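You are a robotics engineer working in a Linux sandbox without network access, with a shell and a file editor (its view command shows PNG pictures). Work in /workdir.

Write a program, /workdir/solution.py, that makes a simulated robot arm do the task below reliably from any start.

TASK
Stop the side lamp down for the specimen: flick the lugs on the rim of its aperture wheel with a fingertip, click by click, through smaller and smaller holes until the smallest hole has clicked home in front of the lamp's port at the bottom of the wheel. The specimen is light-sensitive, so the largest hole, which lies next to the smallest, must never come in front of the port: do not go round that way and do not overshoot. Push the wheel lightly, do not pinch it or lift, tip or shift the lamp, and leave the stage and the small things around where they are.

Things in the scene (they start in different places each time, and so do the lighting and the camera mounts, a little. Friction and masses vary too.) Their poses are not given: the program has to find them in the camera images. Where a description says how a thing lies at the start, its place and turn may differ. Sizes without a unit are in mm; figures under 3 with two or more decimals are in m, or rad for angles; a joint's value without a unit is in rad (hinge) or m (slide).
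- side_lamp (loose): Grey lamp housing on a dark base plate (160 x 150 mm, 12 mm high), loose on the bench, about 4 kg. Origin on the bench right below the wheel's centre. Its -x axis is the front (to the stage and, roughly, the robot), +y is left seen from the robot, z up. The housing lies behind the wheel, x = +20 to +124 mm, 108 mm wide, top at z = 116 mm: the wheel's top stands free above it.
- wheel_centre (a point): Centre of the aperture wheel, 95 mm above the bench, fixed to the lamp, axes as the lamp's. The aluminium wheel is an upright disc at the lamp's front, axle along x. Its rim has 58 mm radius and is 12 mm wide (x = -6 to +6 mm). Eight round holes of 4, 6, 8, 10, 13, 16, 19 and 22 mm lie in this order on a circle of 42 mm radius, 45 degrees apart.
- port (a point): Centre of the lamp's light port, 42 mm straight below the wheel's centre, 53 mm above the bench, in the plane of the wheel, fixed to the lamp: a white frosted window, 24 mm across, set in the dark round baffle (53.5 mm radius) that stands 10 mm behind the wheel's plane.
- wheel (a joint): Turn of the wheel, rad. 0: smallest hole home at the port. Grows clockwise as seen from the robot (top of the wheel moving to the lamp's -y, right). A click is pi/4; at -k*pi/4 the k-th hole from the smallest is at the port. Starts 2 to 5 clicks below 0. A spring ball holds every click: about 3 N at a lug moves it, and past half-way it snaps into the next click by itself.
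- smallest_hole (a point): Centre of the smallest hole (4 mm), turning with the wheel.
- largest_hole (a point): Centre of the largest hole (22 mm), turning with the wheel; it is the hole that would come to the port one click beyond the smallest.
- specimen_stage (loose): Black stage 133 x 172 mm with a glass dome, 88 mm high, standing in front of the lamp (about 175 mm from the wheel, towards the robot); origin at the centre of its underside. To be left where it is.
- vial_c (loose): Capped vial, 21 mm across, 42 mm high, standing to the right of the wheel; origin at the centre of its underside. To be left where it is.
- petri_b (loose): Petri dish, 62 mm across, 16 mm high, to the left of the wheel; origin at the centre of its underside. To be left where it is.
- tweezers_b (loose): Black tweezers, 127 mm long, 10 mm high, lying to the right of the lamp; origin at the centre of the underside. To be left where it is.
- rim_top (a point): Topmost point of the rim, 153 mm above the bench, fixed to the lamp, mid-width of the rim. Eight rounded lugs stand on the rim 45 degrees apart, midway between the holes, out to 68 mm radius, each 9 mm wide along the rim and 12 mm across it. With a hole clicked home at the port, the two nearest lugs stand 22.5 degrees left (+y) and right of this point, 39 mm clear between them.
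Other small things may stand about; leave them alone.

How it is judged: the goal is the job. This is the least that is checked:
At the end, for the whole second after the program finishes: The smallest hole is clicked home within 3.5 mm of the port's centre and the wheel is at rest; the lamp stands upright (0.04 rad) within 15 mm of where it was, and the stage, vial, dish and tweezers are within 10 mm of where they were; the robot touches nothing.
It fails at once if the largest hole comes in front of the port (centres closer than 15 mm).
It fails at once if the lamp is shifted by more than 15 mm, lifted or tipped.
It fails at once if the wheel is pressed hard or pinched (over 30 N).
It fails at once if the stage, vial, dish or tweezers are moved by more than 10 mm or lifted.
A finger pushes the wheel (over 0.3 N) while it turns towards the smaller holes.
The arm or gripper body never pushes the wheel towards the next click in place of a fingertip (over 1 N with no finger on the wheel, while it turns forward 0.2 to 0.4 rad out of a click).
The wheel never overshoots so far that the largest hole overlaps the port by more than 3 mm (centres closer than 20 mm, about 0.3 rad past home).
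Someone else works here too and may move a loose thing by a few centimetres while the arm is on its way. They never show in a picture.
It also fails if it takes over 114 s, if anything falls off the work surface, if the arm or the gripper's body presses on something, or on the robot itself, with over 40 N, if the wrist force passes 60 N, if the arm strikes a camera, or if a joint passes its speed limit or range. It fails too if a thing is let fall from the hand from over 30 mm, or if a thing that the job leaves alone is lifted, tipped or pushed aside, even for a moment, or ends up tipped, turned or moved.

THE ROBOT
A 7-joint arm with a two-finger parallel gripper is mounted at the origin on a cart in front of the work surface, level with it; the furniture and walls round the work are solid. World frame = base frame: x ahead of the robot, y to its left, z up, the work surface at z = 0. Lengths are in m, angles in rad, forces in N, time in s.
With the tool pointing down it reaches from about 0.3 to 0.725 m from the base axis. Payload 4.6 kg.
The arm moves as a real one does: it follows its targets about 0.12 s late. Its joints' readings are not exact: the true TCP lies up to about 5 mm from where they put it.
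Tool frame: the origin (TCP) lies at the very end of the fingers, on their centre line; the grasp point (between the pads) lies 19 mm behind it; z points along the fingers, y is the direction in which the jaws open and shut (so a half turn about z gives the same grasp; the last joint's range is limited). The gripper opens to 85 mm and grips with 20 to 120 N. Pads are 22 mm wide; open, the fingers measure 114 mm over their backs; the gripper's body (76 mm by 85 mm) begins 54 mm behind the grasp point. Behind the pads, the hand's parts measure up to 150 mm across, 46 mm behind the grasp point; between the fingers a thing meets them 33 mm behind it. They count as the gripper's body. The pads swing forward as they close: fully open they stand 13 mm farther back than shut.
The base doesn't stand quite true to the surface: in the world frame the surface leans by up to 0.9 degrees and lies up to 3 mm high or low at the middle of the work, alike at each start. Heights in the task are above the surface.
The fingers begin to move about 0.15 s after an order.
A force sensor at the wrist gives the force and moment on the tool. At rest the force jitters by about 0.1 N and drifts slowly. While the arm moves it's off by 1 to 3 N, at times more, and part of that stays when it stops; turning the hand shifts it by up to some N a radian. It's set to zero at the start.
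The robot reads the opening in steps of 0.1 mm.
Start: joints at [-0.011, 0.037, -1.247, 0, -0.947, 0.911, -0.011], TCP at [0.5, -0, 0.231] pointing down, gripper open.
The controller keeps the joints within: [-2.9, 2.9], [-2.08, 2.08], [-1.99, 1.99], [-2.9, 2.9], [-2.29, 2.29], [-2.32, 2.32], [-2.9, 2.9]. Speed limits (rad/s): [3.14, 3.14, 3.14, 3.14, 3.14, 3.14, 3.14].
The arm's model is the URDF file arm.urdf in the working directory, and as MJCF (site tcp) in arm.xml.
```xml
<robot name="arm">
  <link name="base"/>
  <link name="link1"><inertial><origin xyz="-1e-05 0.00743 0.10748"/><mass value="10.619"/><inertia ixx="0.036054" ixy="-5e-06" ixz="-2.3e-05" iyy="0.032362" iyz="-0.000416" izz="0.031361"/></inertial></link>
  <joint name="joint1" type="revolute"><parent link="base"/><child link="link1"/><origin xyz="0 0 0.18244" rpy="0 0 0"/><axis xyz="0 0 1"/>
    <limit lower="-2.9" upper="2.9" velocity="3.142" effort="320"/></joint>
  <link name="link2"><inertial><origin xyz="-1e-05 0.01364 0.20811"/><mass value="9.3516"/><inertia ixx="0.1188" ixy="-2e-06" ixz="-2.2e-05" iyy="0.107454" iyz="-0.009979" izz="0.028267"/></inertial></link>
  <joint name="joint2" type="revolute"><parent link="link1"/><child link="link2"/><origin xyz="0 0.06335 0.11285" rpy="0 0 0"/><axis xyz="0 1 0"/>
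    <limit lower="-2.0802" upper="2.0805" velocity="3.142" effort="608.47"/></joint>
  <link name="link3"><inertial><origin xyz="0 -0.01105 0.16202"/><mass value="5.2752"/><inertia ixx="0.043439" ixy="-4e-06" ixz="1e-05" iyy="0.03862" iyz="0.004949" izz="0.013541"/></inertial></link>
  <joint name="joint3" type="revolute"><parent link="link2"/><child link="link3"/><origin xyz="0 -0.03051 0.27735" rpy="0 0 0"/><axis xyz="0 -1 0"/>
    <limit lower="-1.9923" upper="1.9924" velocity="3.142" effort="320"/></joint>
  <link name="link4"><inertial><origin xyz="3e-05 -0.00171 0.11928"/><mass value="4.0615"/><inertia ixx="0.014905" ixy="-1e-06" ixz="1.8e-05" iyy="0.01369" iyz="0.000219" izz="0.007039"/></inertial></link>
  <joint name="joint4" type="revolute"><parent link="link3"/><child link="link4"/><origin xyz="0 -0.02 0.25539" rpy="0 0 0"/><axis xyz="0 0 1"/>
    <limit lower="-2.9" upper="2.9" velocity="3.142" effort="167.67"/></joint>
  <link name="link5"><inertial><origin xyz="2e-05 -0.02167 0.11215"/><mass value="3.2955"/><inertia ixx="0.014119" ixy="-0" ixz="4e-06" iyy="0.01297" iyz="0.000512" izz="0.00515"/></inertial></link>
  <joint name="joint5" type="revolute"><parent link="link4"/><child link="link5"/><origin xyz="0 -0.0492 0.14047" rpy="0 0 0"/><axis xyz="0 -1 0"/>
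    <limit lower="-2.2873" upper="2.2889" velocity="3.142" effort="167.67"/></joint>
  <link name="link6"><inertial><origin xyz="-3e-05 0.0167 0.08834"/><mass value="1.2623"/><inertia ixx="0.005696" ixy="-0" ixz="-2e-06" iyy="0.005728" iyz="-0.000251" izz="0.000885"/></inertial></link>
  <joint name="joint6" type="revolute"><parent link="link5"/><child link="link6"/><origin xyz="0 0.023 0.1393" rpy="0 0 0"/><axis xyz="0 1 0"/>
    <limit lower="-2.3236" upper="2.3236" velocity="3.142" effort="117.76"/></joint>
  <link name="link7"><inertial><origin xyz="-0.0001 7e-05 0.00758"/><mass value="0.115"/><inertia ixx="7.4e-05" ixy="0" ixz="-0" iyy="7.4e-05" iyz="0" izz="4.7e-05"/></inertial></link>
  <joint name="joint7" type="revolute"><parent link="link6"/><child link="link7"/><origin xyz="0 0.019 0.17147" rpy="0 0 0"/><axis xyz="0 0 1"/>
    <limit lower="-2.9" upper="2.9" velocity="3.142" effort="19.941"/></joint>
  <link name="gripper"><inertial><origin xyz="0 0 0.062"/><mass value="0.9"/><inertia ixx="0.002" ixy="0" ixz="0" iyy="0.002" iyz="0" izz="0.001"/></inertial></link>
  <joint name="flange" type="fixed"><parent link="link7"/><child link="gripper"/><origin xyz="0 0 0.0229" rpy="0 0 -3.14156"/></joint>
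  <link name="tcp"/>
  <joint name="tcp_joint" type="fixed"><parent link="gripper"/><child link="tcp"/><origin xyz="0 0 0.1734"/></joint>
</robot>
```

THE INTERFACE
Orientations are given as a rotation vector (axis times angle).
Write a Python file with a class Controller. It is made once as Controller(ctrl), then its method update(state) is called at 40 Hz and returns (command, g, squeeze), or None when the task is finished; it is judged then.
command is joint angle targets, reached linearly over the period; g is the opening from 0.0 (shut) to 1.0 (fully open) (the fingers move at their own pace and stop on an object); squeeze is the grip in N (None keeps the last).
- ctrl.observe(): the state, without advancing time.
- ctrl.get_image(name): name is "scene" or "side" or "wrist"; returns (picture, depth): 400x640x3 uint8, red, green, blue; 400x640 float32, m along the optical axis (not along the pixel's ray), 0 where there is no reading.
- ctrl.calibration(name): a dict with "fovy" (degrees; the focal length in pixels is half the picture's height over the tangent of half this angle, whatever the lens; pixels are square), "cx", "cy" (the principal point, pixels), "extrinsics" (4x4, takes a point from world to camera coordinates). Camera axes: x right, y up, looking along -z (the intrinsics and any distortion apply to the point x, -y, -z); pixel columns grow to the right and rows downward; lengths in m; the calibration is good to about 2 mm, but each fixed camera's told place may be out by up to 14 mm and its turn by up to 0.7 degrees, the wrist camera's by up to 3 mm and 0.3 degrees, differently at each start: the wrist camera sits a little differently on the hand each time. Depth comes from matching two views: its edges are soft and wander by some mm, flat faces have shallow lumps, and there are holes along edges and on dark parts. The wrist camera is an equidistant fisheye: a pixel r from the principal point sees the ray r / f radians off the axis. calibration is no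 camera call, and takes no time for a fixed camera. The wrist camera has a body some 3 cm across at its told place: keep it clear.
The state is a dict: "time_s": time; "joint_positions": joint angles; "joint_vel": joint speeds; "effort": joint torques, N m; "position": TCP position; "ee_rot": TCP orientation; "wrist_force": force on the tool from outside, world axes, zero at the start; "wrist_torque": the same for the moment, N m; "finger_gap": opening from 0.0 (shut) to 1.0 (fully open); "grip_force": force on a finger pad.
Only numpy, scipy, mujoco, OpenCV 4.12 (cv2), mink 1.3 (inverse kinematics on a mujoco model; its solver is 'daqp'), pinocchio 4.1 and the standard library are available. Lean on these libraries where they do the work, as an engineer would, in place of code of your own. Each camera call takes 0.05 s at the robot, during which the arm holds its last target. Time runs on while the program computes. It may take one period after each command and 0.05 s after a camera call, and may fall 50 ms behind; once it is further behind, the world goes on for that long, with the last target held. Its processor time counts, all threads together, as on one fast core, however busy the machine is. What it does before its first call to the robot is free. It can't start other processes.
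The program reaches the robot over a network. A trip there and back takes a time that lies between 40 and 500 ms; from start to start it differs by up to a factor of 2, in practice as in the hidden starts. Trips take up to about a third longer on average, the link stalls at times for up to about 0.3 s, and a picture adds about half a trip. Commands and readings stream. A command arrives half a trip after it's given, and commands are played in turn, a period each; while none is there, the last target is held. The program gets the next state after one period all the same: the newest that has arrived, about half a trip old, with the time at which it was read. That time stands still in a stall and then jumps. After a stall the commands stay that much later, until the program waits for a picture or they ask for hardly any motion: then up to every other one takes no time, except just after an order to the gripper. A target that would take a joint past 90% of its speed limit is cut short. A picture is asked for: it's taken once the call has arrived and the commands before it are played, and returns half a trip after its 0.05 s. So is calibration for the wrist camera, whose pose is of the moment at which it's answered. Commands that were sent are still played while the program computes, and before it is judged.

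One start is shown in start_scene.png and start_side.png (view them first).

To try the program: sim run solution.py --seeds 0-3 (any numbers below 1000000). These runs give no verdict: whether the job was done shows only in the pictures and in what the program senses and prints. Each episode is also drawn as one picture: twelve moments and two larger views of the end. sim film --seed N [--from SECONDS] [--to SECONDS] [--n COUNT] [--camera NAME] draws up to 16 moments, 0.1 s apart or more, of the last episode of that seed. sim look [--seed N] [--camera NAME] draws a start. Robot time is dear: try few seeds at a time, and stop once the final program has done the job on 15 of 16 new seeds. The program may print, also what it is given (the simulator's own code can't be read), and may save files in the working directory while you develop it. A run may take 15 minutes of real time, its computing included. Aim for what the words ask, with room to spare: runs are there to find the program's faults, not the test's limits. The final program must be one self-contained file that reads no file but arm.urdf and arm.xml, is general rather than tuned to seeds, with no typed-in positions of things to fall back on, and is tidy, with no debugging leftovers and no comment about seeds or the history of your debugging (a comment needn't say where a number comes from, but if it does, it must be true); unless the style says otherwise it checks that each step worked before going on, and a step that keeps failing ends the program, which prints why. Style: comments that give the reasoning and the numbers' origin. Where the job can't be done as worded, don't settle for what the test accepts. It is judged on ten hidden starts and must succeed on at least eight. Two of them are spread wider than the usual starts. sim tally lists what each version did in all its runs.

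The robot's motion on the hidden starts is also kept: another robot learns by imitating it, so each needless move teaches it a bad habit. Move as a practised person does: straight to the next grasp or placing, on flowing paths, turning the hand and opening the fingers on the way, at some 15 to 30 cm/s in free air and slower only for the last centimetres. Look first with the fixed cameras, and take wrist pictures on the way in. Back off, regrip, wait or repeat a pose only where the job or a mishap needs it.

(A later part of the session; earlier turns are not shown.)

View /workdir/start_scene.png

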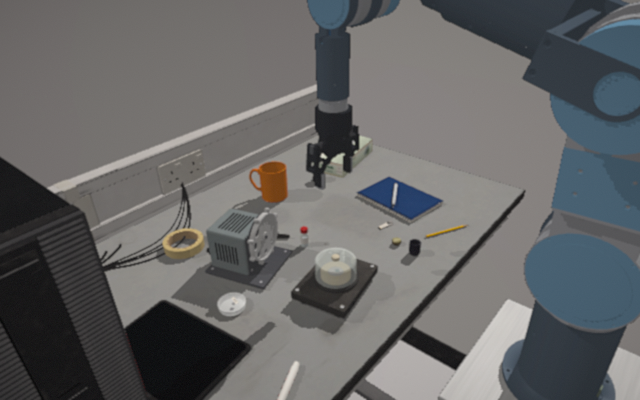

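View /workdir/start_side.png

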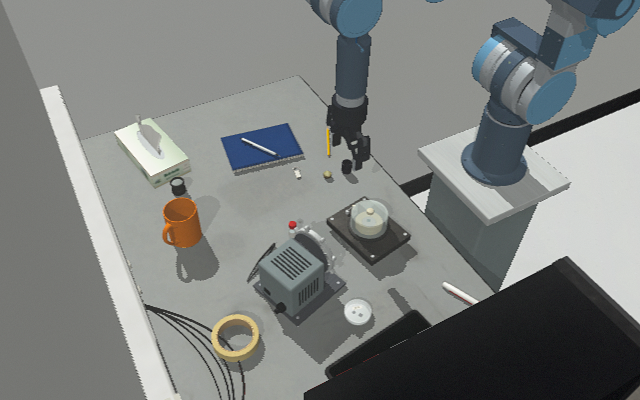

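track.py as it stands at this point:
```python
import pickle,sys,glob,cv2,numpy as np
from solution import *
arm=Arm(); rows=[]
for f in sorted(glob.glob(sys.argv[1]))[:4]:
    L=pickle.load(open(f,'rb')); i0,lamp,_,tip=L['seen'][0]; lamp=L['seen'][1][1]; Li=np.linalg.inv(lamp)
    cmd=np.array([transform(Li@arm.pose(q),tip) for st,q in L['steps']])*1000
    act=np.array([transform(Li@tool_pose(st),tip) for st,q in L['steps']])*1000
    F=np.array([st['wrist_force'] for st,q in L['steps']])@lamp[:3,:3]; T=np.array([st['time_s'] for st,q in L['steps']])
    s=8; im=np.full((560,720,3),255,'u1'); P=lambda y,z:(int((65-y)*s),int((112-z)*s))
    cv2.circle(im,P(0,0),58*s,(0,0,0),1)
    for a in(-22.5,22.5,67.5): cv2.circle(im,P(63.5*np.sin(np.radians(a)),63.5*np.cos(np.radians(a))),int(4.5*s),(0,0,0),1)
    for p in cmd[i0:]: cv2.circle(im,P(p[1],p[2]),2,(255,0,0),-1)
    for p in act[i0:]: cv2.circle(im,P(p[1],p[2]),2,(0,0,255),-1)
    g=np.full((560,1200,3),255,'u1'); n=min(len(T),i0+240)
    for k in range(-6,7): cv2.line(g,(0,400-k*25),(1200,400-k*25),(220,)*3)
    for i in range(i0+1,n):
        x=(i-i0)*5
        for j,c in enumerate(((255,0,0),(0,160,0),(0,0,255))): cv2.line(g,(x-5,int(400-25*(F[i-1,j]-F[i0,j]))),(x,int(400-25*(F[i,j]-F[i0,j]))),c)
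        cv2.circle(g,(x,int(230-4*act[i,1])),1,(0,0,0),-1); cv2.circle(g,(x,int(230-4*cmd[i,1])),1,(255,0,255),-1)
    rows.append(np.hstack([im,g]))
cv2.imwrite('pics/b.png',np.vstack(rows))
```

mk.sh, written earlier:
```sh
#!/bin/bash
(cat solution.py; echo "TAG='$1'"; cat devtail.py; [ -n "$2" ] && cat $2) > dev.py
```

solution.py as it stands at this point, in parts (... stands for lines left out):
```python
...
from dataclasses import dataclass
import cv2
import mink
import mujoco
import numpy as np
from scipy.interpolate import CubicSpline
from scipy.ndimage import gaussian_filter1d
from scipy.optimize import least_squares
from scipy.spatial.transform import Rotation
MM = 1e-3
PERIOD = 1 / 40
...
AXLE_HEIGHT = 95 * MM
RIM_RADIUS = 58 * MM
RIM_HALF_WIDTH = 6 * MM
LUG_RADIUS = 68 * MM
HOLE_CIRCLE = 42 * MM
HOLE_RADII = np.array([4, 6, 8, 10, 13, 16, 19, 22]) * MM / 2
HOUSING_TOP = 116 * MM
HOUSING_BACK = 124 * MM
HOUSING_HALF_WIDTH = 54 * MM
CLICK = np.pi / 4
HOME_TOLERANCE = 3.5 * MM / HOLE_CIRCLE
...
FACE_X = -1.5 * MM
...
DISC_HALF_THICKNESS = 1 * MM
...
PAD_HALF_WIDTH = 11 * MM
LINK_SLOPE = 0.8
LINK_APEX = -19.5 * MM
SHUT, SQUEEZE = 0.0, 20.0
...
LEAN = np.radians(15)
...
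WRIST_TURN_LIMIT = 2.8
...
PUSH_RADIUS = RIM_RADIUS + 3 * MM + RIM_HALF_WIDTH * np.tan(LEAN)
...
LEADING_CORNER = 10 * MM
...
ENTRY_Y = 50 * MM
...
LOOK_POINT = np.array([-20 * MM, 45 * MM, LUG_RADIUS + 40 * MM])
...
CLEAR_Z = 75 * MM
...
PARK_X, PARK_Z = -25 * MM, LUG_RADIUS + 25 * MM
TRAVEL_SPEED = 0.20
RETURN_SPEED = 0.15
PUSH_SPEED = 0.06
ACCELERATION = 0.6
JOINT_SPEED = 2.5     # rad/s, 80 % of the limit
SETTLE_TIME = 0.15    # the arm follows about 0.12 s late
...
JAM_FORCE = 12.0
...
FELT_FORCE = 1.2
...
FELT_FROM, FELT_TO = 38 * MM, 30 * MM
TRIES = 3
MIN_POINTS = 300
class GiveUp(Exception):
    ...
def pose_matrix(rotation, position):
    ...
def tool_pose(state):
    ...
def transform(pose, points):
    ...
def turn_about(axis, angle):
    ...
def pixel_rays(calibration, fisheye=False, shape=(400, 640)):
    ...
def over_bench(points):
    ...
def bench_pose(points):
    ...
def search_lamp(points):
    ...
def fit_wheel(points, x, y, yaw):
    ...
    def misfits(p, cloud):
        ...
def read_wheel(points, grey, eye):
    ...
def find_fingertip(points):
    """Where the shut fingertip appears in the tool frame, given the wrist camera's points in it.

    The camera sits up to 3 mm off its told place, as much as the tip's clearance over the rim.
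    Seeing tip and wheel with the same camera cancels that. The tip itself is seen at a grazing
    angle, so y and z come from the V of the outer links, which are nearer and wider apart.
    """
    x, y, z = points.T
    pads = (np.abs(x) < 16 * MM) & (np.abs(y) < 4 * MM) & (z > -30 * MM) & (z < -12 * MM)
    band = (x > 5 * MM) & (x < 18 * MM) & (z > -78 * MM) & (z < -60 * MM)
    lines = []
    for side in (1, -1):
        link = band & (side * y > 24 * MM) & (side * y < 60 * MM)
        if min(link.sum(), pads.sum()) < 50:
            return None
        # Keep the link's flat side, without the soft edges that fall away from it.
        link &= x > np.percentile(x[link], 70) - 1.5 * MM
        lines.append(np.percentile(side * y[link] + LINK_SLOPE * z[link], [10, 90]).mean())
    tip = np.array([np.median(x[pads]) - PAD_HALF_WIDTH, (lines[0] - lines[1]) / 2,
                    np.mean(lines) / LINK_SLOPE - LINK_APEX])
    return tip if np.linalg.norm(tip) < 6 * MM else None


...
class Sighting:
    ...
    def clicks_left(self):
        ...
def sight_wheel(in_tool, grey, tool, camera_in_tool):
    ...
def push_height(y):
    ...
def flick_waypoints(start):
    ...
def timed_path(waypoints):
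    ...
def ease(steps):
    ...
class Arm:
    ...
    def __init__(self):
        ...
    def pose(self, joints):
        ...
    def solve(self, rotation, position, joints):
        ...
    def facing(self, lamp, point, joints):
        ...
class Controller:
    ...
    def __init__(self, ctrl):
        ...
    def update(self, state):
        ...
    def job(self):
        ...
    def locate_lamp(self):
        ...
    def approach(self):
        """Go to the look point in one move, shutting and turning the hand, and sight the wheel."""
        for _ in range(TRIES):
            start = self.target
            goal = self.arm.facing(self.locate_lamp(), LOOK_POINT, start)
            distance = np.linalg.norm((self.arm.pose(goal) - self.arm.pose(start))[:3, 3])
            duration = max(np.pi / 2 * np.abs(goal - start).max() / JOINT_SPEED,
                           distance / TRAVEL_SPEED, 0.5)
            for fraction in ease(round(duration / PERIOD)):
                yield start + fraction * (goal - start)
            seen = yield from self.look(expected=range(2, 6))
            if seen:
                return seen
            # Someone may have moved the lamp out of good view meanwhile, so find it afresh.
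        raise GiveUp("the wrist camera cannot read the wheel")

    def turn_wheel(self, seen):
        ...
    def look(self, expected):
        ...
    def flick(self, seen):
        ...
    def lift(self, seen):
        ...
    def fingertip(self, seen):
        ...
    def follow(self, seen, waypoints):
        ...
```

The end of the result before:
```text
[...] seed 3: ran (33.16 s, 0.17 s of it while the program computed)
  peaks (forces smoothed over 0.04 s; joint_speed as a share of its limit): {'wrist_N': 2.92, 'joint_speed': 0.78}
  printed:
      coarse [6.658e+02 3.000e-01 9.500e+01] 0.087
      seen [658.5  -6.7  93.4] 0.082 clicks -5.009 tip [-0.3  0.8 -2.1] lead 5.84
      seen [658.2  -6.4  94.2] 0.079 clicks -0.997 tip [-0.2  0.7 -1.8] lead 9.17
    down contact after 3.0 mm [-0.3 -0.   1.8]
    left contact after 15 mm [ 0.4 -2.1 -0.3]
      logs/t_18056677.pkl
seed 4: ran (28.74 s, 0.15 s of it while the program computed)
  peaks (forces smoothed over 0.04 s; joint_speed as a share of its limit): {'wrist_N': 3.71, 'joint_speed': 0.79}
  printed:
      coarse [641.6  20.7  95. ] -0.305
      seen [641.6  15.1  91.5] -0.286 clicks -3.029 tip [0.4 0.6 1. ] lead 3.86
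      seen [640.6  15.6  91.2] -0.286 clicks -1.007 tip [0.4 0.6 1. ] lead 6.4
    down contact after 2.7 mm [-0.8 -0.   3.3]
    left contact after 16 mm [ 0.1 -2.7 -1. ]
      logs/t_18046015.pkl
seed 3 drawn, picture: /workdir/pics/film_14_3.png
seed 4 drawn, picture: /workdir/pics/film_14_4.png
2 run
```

```bash
cd /workdir; python3 - <<'E'
s=open('solution.py').read()
def rep(a,b):
    global s
    assert s.count(a)==1,a
    s=s.replace(a,b)
rep('''            distance = np.linalg.norm((self.arm.pose(goal) - self.arm.pose(start))[:3, 3])
            duration = max(np.pi / 2 * np.abs(goal - start).max() / JOINT_SPEED,
                           distance / TRAVEL_SPEED, 0.5)
            for fraction in ease(round(duration / PERIOD)):
                yield start + fraction * (goal - start)
''','''            here, there = self.arm.pose(start)[:3, 3], self.arm.pose(goal)[:3, 3]
            duration = max(np.pi / 2 * np.abs(goal - start).max() / JOINT_SPEED,
                           np.linalg.norm(there - here) / TRAVEL_SPEED, 0.5)
            for fraction in ease(round(duration / PERIOD)):
                # The hand turns as the joints would turn it, while its tip keeps a straight line.
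                joints = start + fraction * (goal - start)
                yield self.arm.solve(self.arm.pose(joints)[:3, :3],
                                     here + fraction * (there - here), joints)
''')
open('solution.py','w').write(s)
E
./mk.sh b; sim run dev.py --seeds 5-12
```

```text
seed 5: ran (13.81 s, 0.31 s of it while the program computed)
  peaks (forces smoothed over 0.04 s; joint_speed as a share of its limit): {'wrist_N': 2.62, 'joint_speed': 0.79}
  printed:
      coarse [682.3 -61.2  95. ] -0.262
      seen [675.2 -62.3  90.5] -0.337 clicks -2.999 tip [1.6 1.1 0.7] lead 3.91
    The wheel stands 3 clicks before the smallest hole.
      seen [674.2 -62.   90.7] -0.348 clicks -1.009 tip [1.8 1.1 0.6] lead 6.0
      seen [674.  -62.3  90.3] -0.344 clicks 0.011 tip [1.7 1.1 0.6] lead 4.02
    Done: the smallest hole is home (+0.009 rad).
      logs/b_18133238.pkl
seed 6: ran (12.85 s, 0.25 s of it while the program computed)
  peaks (forces smoothed over 0.04 s; joint_speed as a share of its limit): {'wrist_N': 2.62, 'joint_speed': 0.79}
  printed:
      coarse [669.8  -1.7  95. ] -0.349
      seen [659.9 -15.9  96.3] -0.377 clicks -3.021 tip [-0.1  1.5 -3.4] lead 3.82
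    The wheel stands 3 clicks before the smallest hole.
      seen [658.8 -15.5  95.7] -0.381 clicks -1.011 tip [-0.   1.6 -3.6] lead 5.59
      seen [658.4 -15.5  95.1] -0.379 clicks 0.009 tip [-0.2  1.5 -3.6] lead 3.78
    Done: the smallest hole is home (+0.007 rad).
      logs/b_18126782.pkl
seed 7: ran (16.14 s, 0.36 s of it while the program computed)
  peaks (forces smoothed over 0.04 s; joint_speed as a share of its limit): {'wrist_N': 2.66, 'joint_speed': 0.78}
  printed:
      coarse [599.4   3.5  95. ] -0.654
      seen [598.7  -3.2  94.8] -0.669 clicks -5.009 tip [-0.2 -0.4 -1.9] lead 4.75
    The wheel stands 5 clicks before the smallest hole.
      seen [597.9  -2.5  94.9] -0.679 clicks -1.002 tip [-0.2 -0.4 -1.8] lead 5.8
      seen [597.5  -3.   94.8] -0.679 clicks 0.01 tip [-0.2 -0.5 -2. ] lead 4.64
    Done: the smallest hole is home (+0.008 rad).
      logs/b_18144229.pkl
seed 8: ran (10.67 s, 0.34 s of it while the program computed)
  peaks (forces smoothed over 0.04 s; joint_speed as a share of its limit): {'wrist_N': 2.65, 'joint_speed': 0.79}
  printed:
      coarse [614.5   6.9  95. ] -0.218
      seen [605.5  12.8  94.2] -0.207 clicks -2.02 tip [-0.5 -0.6 -2.2] lead 4.13
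    The wheel stands 2 clicks before the smallest hole.
      seen [605.3  13.   95. ] -0.209 clicks -1.013 tip [-0.7 -0.6 -2.3] lead 6.32
      seen [604.7  13.1  94.5] -0.209 clicks 0.008 tip [-0.8 -0.7 -2. ] lead 4.54
    Done: the smallest hole is home (+0.006 rad).
      logs/b_18127264.pkl
seed 9: ran (14.85 s, 0.16 s of it while the program computed)
  peaks (forces smoothed over 0.04 s; joint_speed as a share of its limit): {'wrist_N': 3.39, 'joint_speed': 0.79}
  printed:
      coarse [649.9  87.5  95. ] 0.0
      seen [645.8  73.8  93.5] 0.045 clicks -4.024 tip [-0.3  1.7 -2.1] lead 3.17
    The wheel stands 4 clicks before the smallest hole.
      seen [645.1  74.3  93.7] 0.044 clicks -1.006 tip [-0.1  1.7 -1.9] lead 4.21
      seen [644.6  74.1  93.2] 0.046 clicks 0.022 tip [ 0.1  1.7 -1.8] lead 3.38
    Done: the smallest hole is home (+0.017 rad).
      logs/b_18183994.pkl
seed 10: ran (15.84 s, 0.24 s of it while the program computed)
  peaks (forces smoothed over 0.04 s; joint_speed as a share of its limit): {'wrist_N': 2.62, 'joint_speed': 0.79}
  printed:
      coarse [641.8 -78.6  95. ] -0.436
      seen [641.2 -91.3  93.4] -0.475 clicks -5.009 tip [-2.2 -1.1  0.3] lead 5.68
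    The wheel stands 5 clicks before the smallest hole.
      seen [640.1 -90.9  93. ] -0.481 clicks -1.004 tip [-1.9 -1.1  0. ] lead 7.46
      seen [639.3 -91.4  92.7] -0.482 clicks 0.01 tip [-2.  -1.1  0.2] lead 3.68
    Done: the smallest hole is home (+0.008 rad).
      logs/b_18186503.pkl
seed 11: ran (11.92 s, 0.23 s of it while the program computed)
  peaks (forces smoothed over 0.04 s; joint_speed as a share of its limit): {'wrist_N': 2.62, 'joint_speed': 0.79}
  printed:
      coarse [569.1 -65.1  95. ] -0.829
      seen [555.8 -64.6  93.9] -0.754 clicks -2.005 tip [-2.7  0.8  0.1] lead 4.13
    The wheel stands 2 clicks before the smallest hole.
      seen [555.7 -63.1  94.4] -0.761 clicks -0.995 tip [-2.5  0.8  0. ] lead 7.54
      seen [554.9 -63.7  94. ] -0.763 clicks 0.003 tip [-2.7  0.8 -0.1] lead 4.61
    Done: the smallest hole is home (+0.003 rad).
      logs/b_18178892.pkl
seed 12: ran (13.56 s, 0.23 s of it while the program computed)
  peaks (forces smoothed over 0.04 s; joint_speed as a share of its limit): {'wrist_N': 2.61, 'joint_speed': 0.78}
  printed:
      coarse [669.9  51.8  95. ] -0.48
      seen [662.2  52.5  96.1] -0.502 clicks -3.012 tip [ 1.3  0.7 -3.6] lead 4.19
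    The wheel stands 3 clicks before the smallest hole.
      seen [661.4  53.2  95.2] -0.505 clicks -1.003 tip [ 1.2  0.6 -3.8] lead 5.66
      seen [660.8  52.9  95.1] -0.505 clicks 0.005 tip [ 1.2  0.6 -3.9] lead 3.31
    Done: the smallest hole is home (+0.004 rad).
      logs/b_18187926.pkl
seed 5 drawn, picture: /workdir/pics/film_22_5.png
seed 6 drawn, picture: /workdir/pics/film_22_6.png
seed 7 drawn, picture: /workdir/pics/film_22_7.png
seed 8 drawn, picture: /workdir/pics/film_22_8.png
seed 9 drawn, picture: /workdir/pics/film_22_9.png
seed 10 drawn, picture: /workdir/pics/film_22_10.png
seed 11 drawn, picture: /workdir/pics/film_22_11.png
seed 12 drawn, picture: /workdir/pics/film_22_12.png
8 run
```

View /workdir/pics/film_22_7.png

```bash
cd /workdir; python3 track.py 'logs/b_181[48]*'; cat > ends.py <<'E'
import pickle,glob,sys,cv2,numpy as np
ims=[]
for f in sorted(glob.glob(sys.argv[1])):
    L=pickle.load(open(f,'rb')); im=L['pics'][-1][1][0]
    ims.append(cv2.resize(im[90:280,170:410,::-1],None,fx=2,fy=2,interpolation=cv2.INTER_CUBIC))
while len(ims)%4: ims.append(ims[0]*0)
cv2.imwrite('pics/a.png',np.vstack([np.hstack(ims[i:i+4]) for i in range(0,len(ims),4)]))
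E
python3 ends.py 'logs/b_*'
```

View /workdir/pics/b.png

View /workdir/pics/a.png

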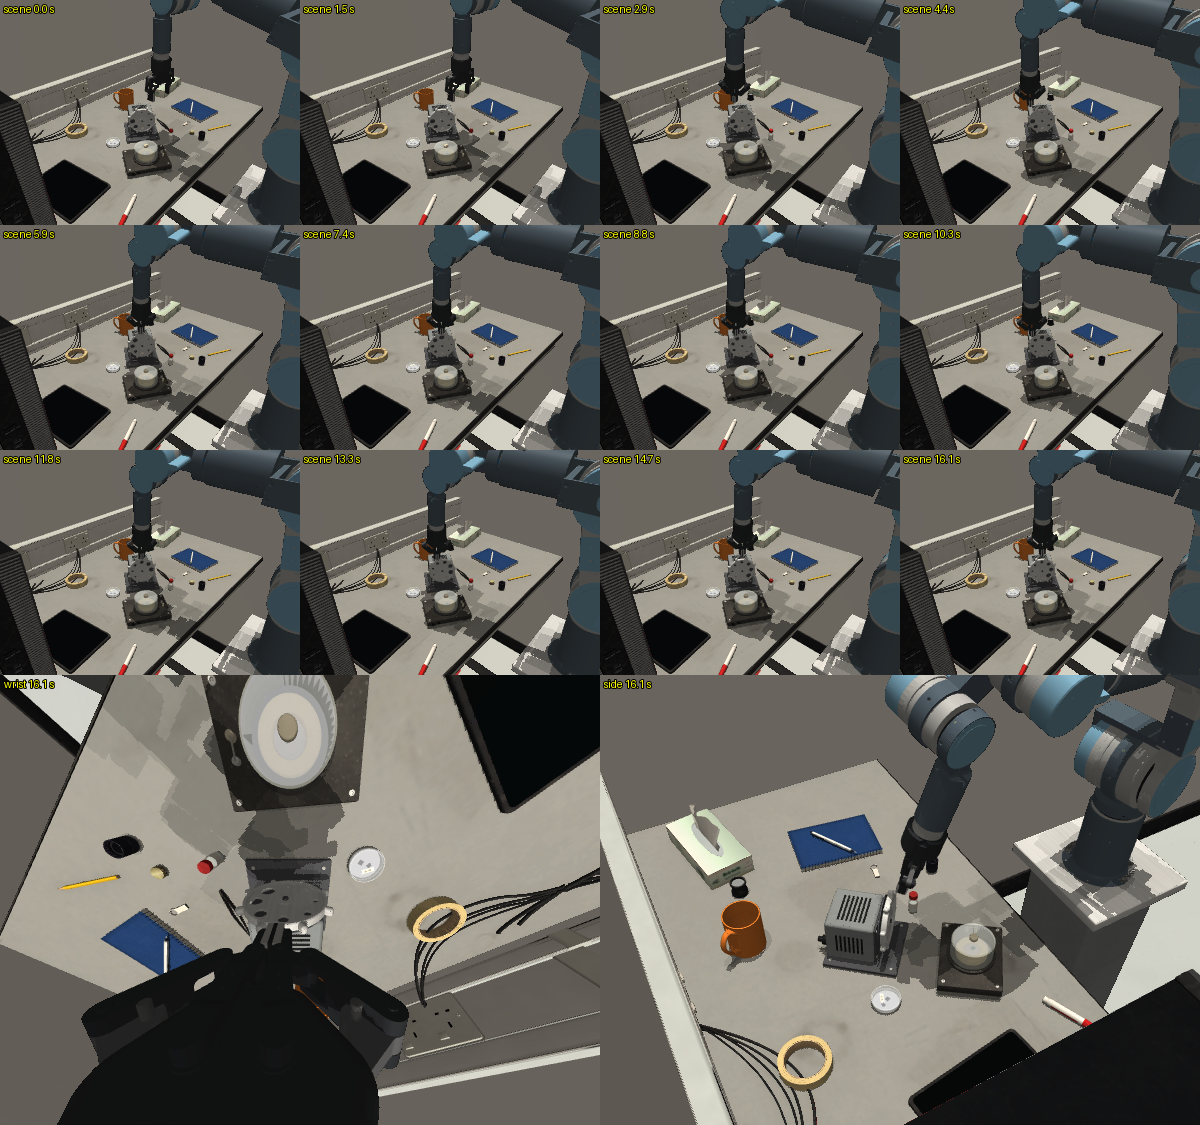

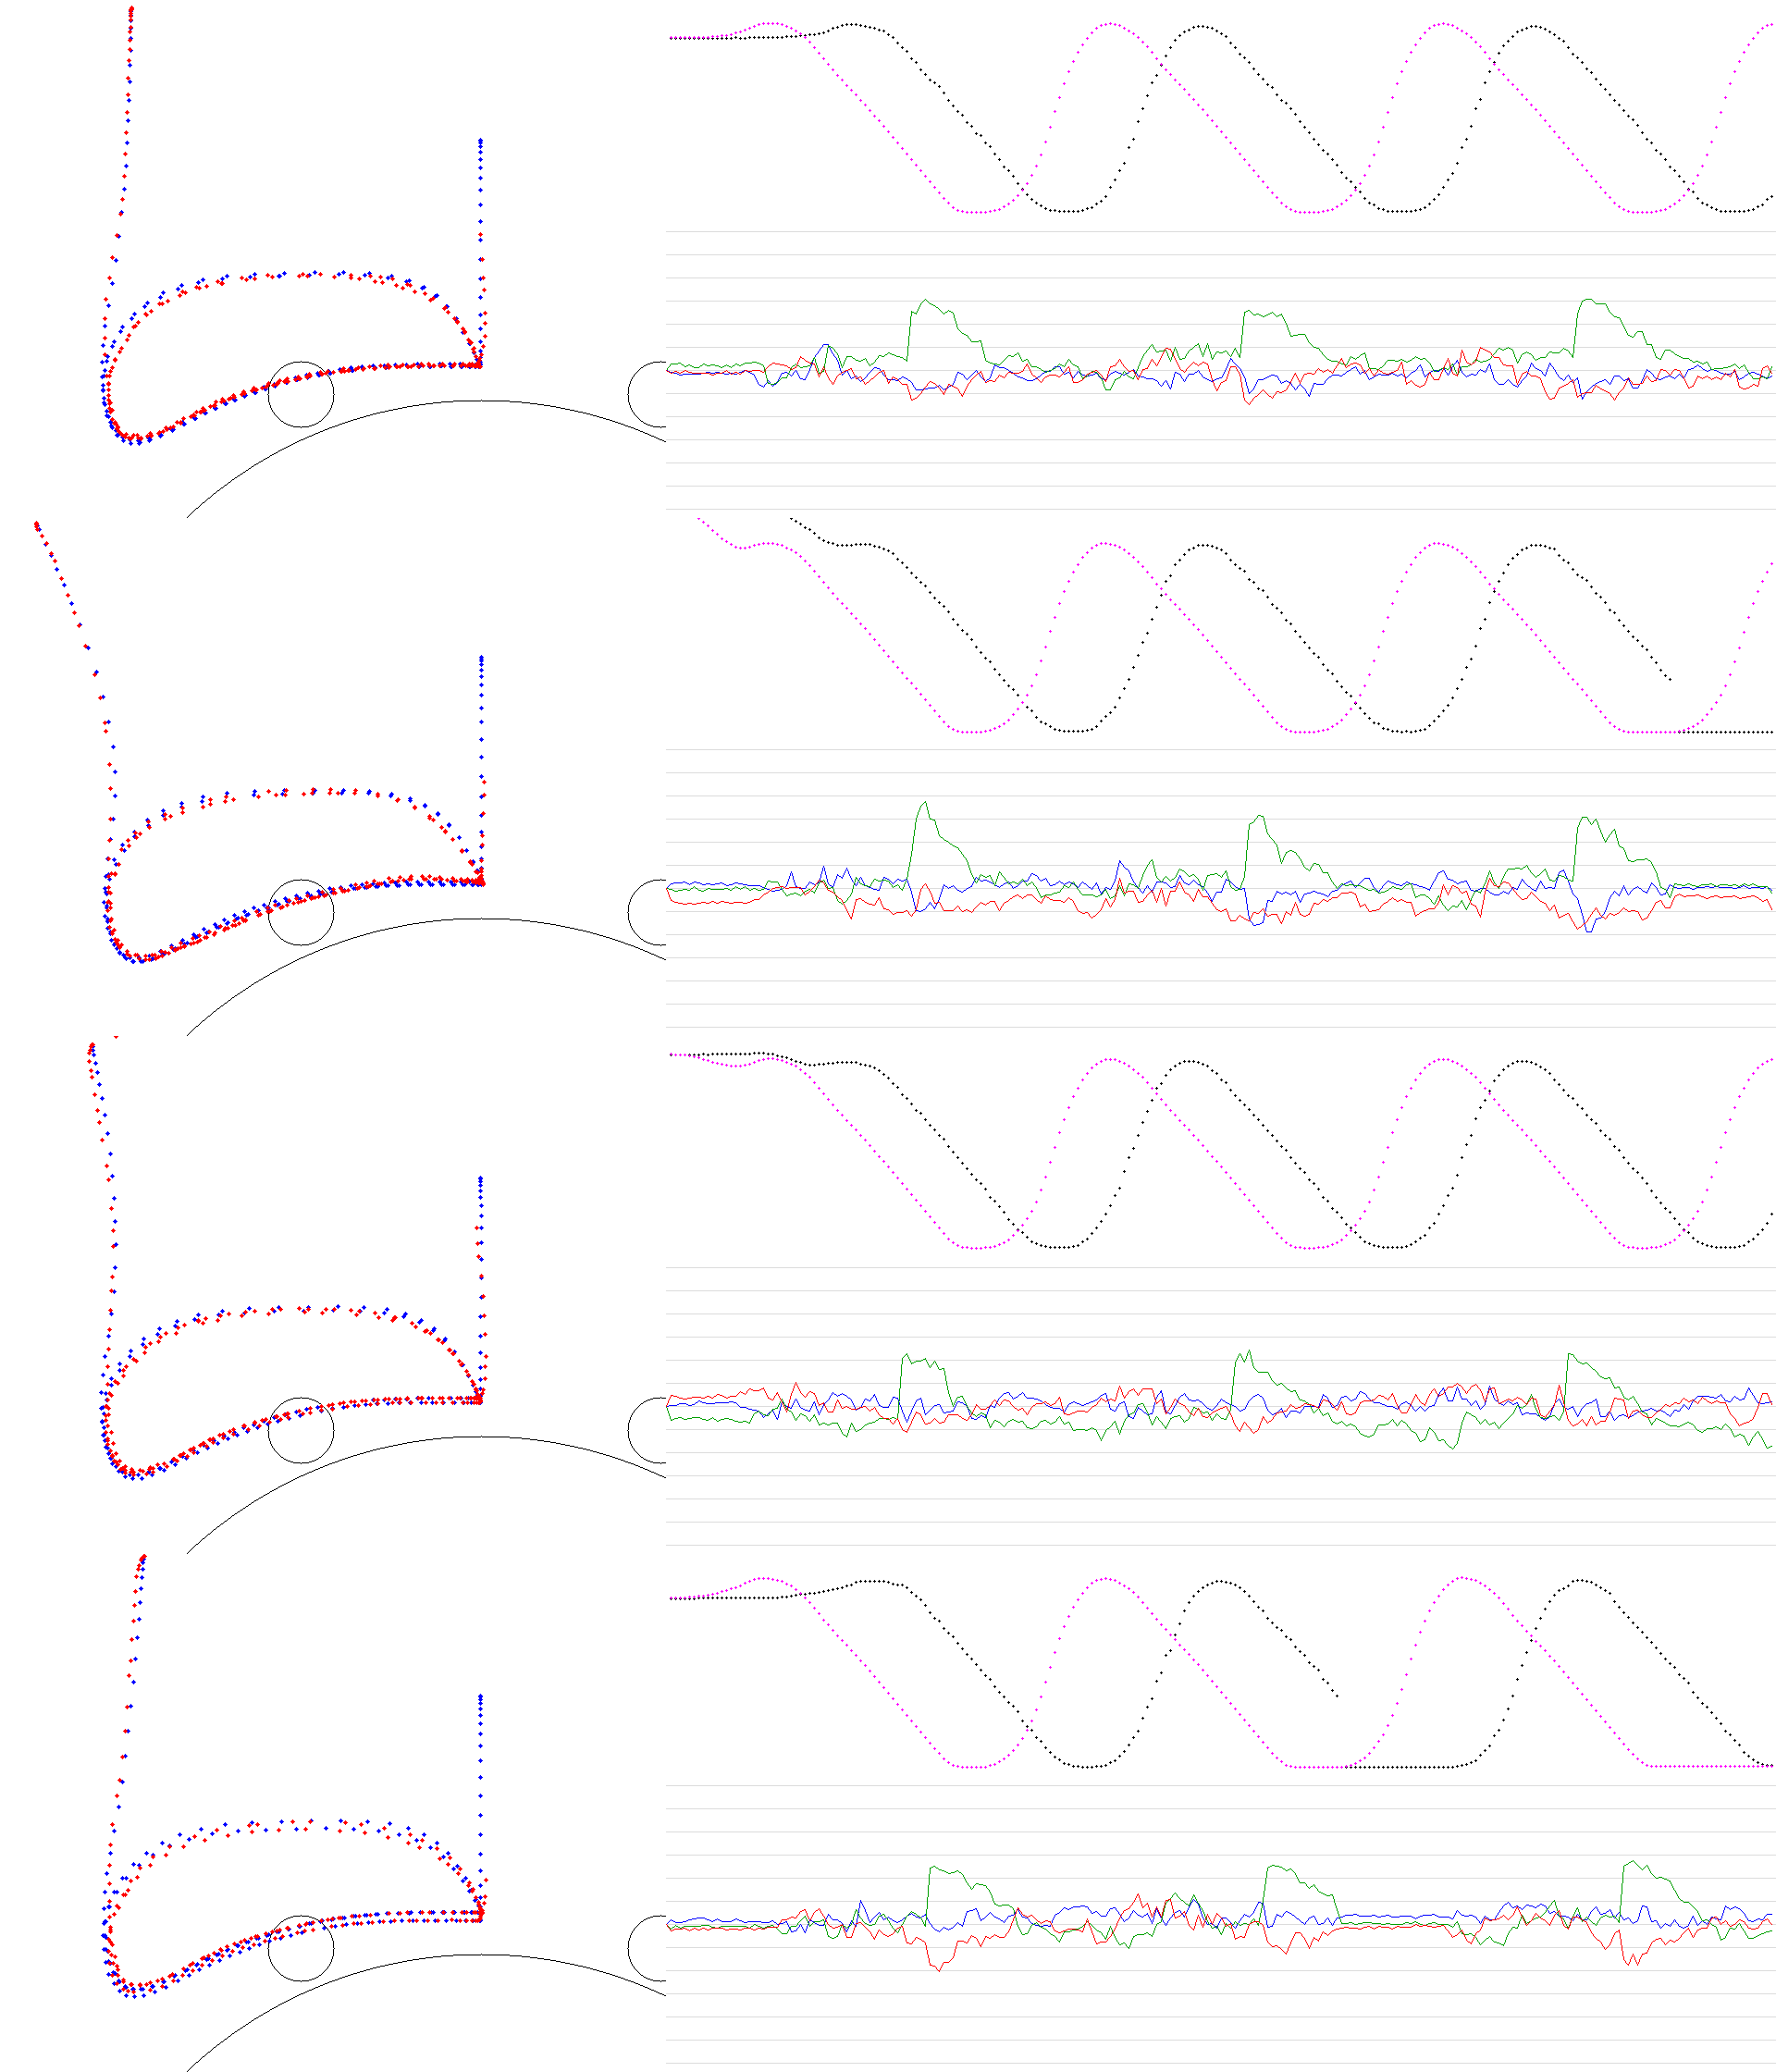

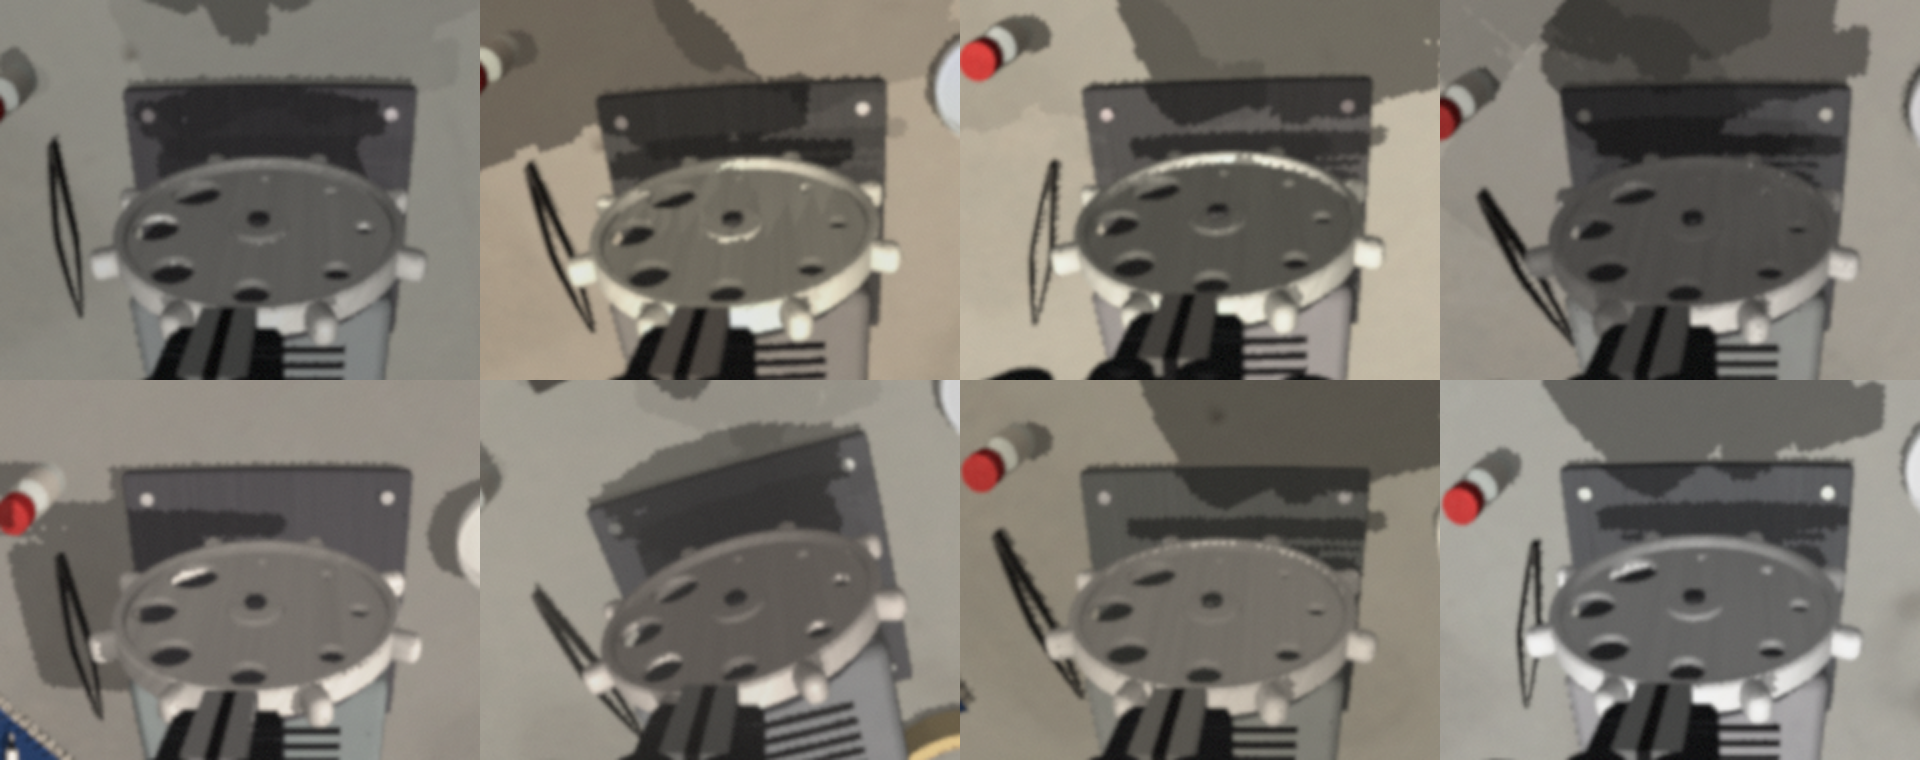

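```bash
cd /workdir; python3 - <<'E'
import cv2,glob,numpy as np
o=[]
for f in sorted(glob.glob('pics/film_*_*.png')):
    im=cv2.imread(f); a=im[:225,:300]; b=im[450:675,900:1200]
    d=np.dstack([cv2.cvtColor(x,cv2.COLOR_BGR2GRAY) for x in (a,b,b)])[70:200,60:240]
    d=cv2.resize(np.clip(d*1.4,0,255).astype('u1'),None,fx=2.6,fy=2.6); cv2.putText(d,f[10:-4],(5,20),0,.7,(0,255,255),2); o.append(d)
while len(o)%4:o.append(o[0]*0)
cv2.imwrite('pics/a.png',np.vstack([np.hstack(o[i:i+4]) for i in range(0,len(o),4)]))
E
sim film --seed 8 --from 7.6 --to 9.1 --n 16 --camera wrist
```

View /workdir/pics/a.png

```text
picture: /workdir/pics/part_0_8.png
```

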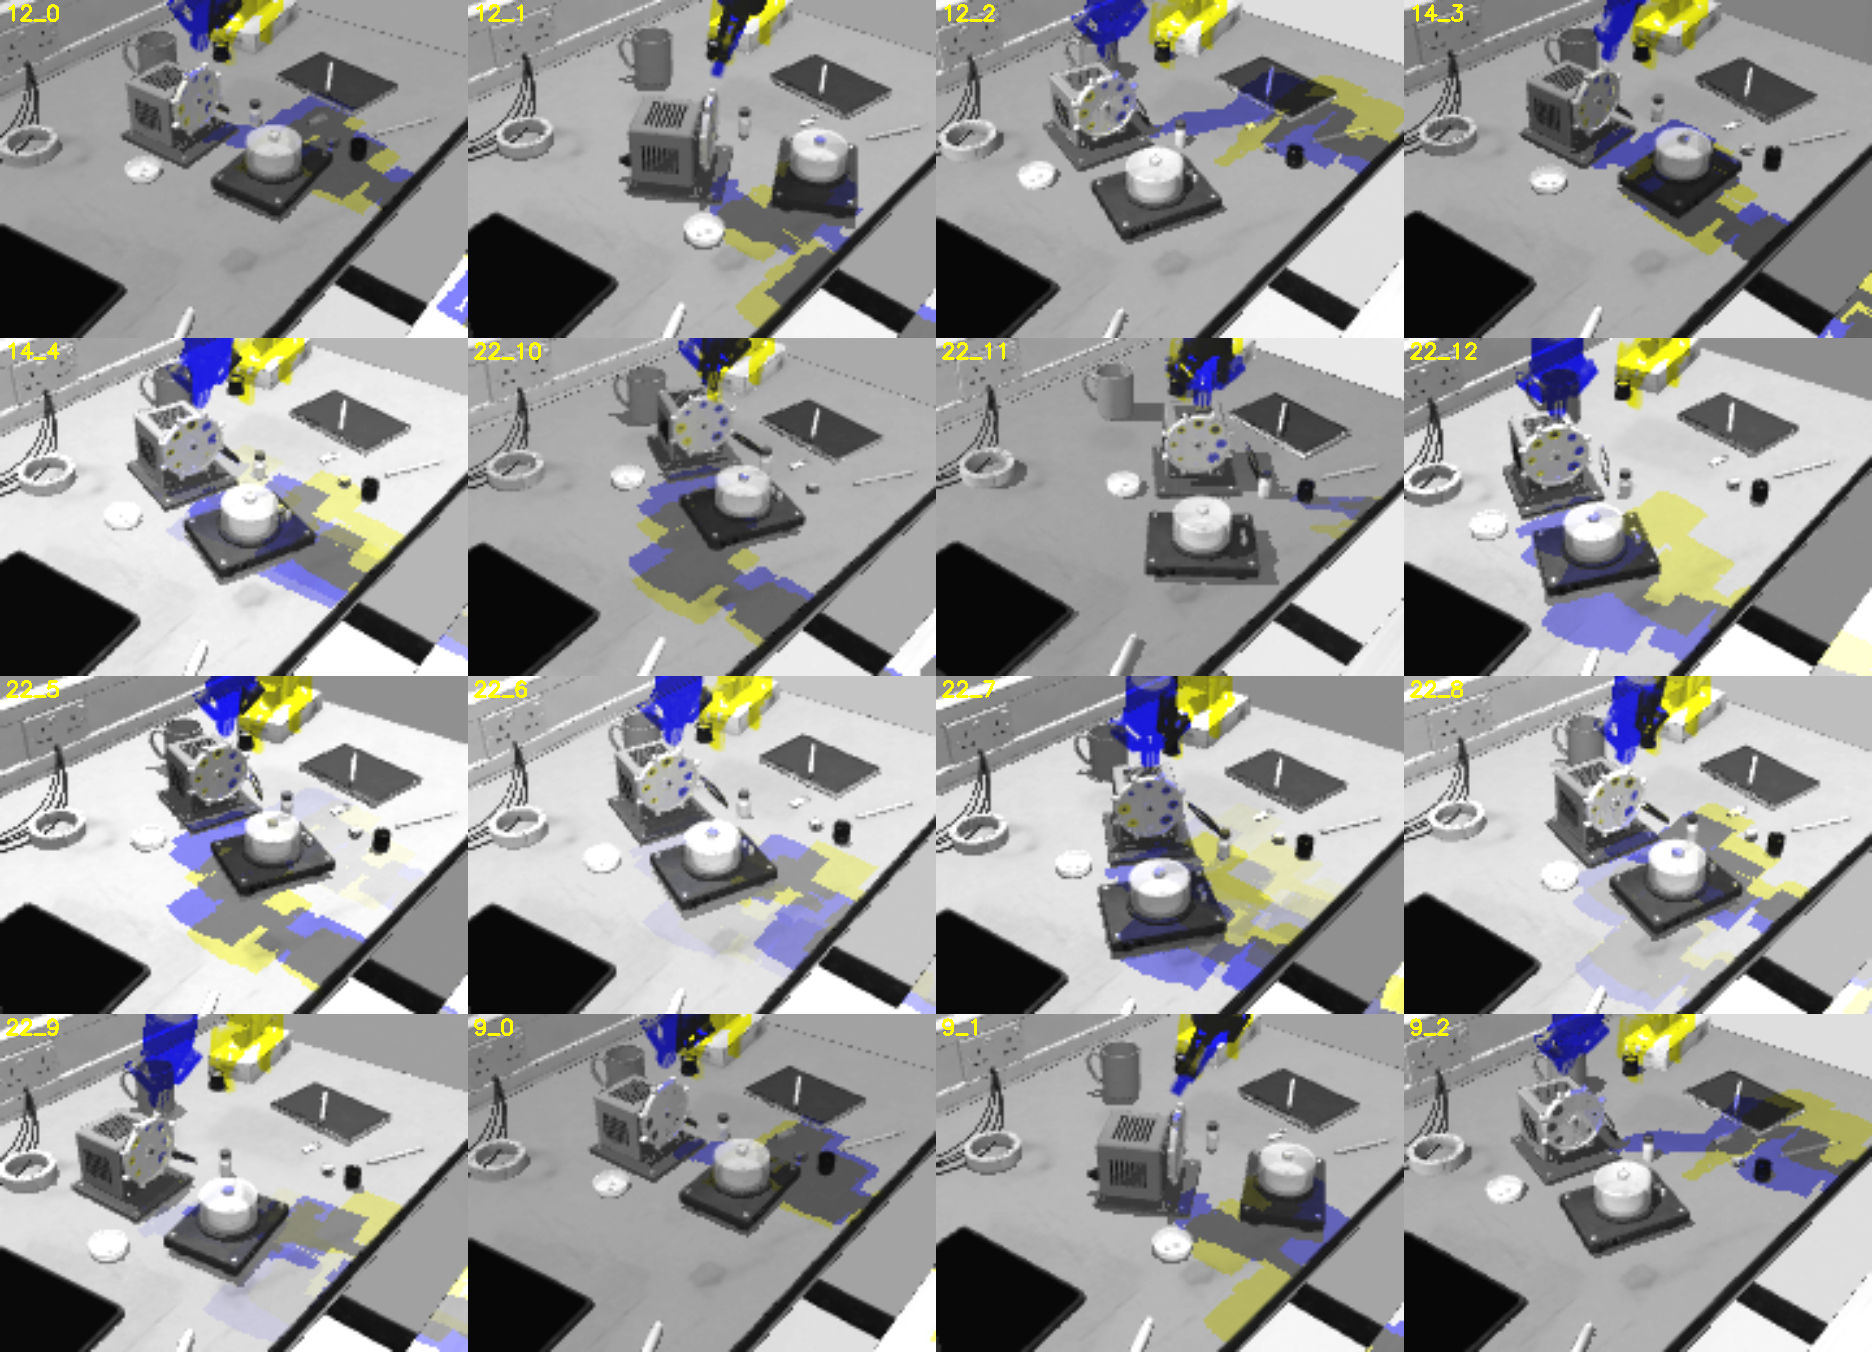

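View /workdir/pics/part_0_8.png

```bash
cd /workdir; sed -i 's/np.linalg.norm(tip) < 6 \* MM/np.linalg.norm(tip) < 8 * MM/' solution.py
cat > inject.py <<'E'
_B2=Controller
class Controller(_B2):
    n=0; nf=0
    def locate_lamp(s):
        r=super().locate_lamp(); s.n+=1
        if s.n==1:
            s.case=CASES[int(np.argmin([np.hypot(*(r[:2,3]-c)) for c in KEYS]))]; print('  case',s.case)
            dx,dy,da=s.case[:3]; r=r@pose_matrix(turn_about('z',da),[dx*MM,dy*MM,0])
        return r
    def flick(s,seen):
        s.nf+=1
        if s.nf==1 and s.case[3]: seen=Sighting(seen.lamp@pose_matrix(np.eye(3),[0,0,s.case[3]*MM]),seen.angle,seen.tip)
        r=yield from super().flick(seen); print('  felt',r); return r
KEYS=np.array([[.6145,.007],[.569,-.065],[.682,-.061],[.67,.052],[.65,.0875]])
CASES=[(-45,0,0,0),(45,0,.2,0),(0,-45,-.2,12),(-30,35,0,3),(-35,-30,0.1,-4)]
E
./mk.sh i inject.py; sim run dev.py --seeds 8,11,5,12,9
```

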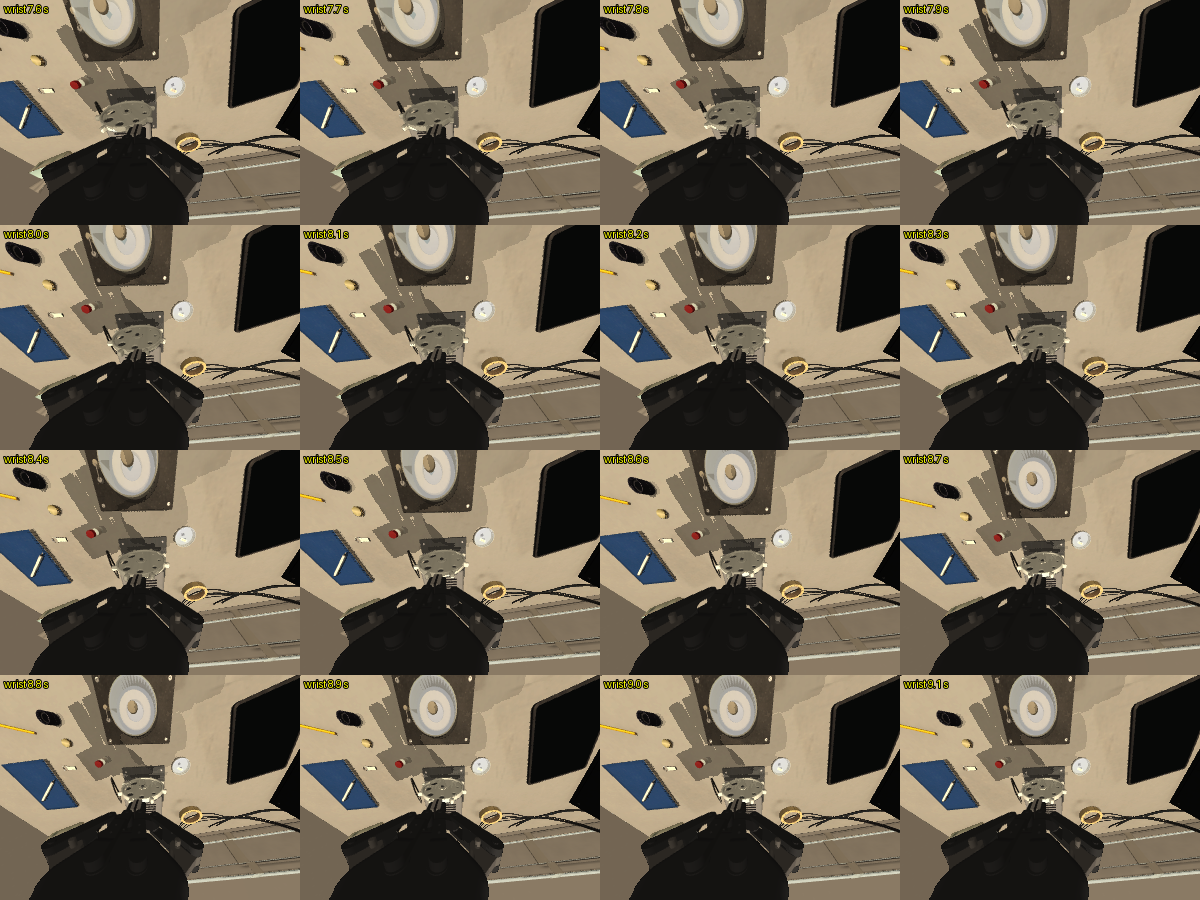

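```text
seed 8: ran (10.87 s, 0.36 s of it while the program computed)
  peaks (forces smoothed over 0.04 s; joint_speed as a share of its limit): {'wrist_N': 2.66, 'joint_speed': 0.78}
  printed:
      coarse [614.5   6.9  95. ] -0.218
      case (-45, 0, 0, 0)
      seen [605.8  13.9  94.4] -0.201 clicks -2.016 tip [-0.6 -0.6 -2.1] lead 5.21
    The wheel stands 2 clicks before the smallest hole.
      felt True
      seen [605.4  13.1  95.1] -0.207 clicks -1.009 tip [-0.7 -0.7 -2.2] lead 7.49
      felt True
      seen [604.8  13.5  94.5] -0.209 clicks 0.022 tip [-0.7 -0.6 -2.1] lead 4.03
    Done: the smallest hole is home (+0.017 rad).
      logs/i_18305433.pkl
seed 11: ran (15.43 s, 0.49 s of it while the program computed)
  peaks (forces smoothed over 0.04 s; joint_speed as a share of its limit): {'wrist_N': 2.62, 'joint_speed': 0.78}
  printed:
      coarse [567.4 -65.4  95. ] -0.785
      case (45, 0, 0.2, 0)
    No reading: the wheel is seen too nearly edge-on.
      coarse [567.4 -65.4  95. ] -0.785
      seen [554.1 -63.7  94.5] -0.763 clicks -2.016 tip [-2.6  1.3 -0.2] lead 3.86
    The wheel stands 2 clicks before the smallest hole.
      felt True
      seen [555.7 -63.2  94.3] -0.76 clicks -0.996 tip [-2.6  1.   0.2] lead 9.62
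      felt True
      seen [555.  -63.7  94. ] -0.76 clicks 0.007 tip [-2.5  0.9  0. ] lead 4.82
    Done: the smallest hole is home (+0.005 rad).
      logs/i_18314839.pkl
seed 5: ran (16.51 s, 0.4 s of it while the program computed)
  peaks (forces smoothed over 0.04 s; joint_speed as a share of its limit): {'wrist_N': 2.62, 'joint_speed': 0.79}
  printed:
      coarse [682.5 -58.   95. ] -0.305
      case (0, -45, -0.2, 12)
      seen [674.9 -62.1  90.5] -0.342 clicks -3.0 tip [1.8 1.1 0.8] lead 3.75
    The wheel stands 3 clicks before the smallest hole.
      felt False
      seen [674.1 -61.9  90.8] -0.347 clicks -3.008 tip [1.7 1.2 0.7] lead 4.91
      felt True
      felt True
      seen [674.2 -62.1  90.8] -0.347 clicks -1.012 tip [1.7 1.  0.7] lead 6.21
      felt True
      seen [674.1 -62.   90.1] -0.346 clicks 0.021 tip [1.5 1.1 0.6] lead 3.69
    Done: the smallest hole is home (+0.017 rad).
      logs/i_18317930.pkl
seed 12: ran (13.71 s, 0.29 s of it while the program computed)
  peaks (forces smoothed over 0.04 s; joint_speed as a share of its limit): {'wrist_N': 2.82, 'joint_speed': 0.77}
  printed:
      coarse [669.9  51.8  95. ] -0.48
      case (-30, 35, 0, 3)
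      seen [662.8  52.3  96.6] -0.501 clicks -3.017 tip [ 1.1  0.6 -3.8] lead 4.21
    The wheel stands 3 clicks before the smallest hole.
      felt True
      felt True
      seen [661.4  53.2  95.3] -0.504 clicks -1.005 tip [ 1.2  0.6 -3.7] lead 5.44
      felt True
      seen [660.8  53.   94.9] -0.504 clicks 0.014 tip [ 1.1  0.5 -3.6] lead 2.83
    Done: the smallest hole is home (+0.011 rad).
      logs/i_18307503.pkl
seed 9: ran (17.82 s, 0.54 s of it while the program computed)
  peaks (forces smoothed over 0.04 s; joint_speed as a share of its limit): {'wrist_N': 7.05, 'joint_speed': 0.79}
  printed:
      coarse [649.9  87.5  95. ] 0.0
      case (-35, -30, 0.1, -4)
    No reading: the holes cannot be told apart.
      coarse [647.4  87.5  95. ] 0.0
      seen [645.3  74.1  94.1] 0.044 clicks -4.023 tip [-0.3  1.7 -2. ] lead 3.23
    The wheel stands 4 clicks before the smallest hole.
      felt True
      felt True
      felt True
      seen [645.1  74.3  93.8] 0.044 clicks -1.007 tip [-0.2  1.6 -1.8] lead 4.54
      felt True
      seen [644.6  74.1  93.2] 0.047 clicks 0.028 tip [-0.   1.6 -1.9] lead 3.29
    Done: the smallest hole is home (+0.022 rad).
      logs/i_18347002.pkl
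seed 5 drawn, picture: /workdir/pics/film_27_5.png
seed 8 drawn, picture: /workdir/pics/film_27_8.png
seed 9 drawn, picture: /workdir/pics/film_27_9.png
seed 11 drawn, picture: /workdir/pics/film_27_11.png
seed 12 drawn, picture: /workdir/pics/film_27_12.png
5 run
```

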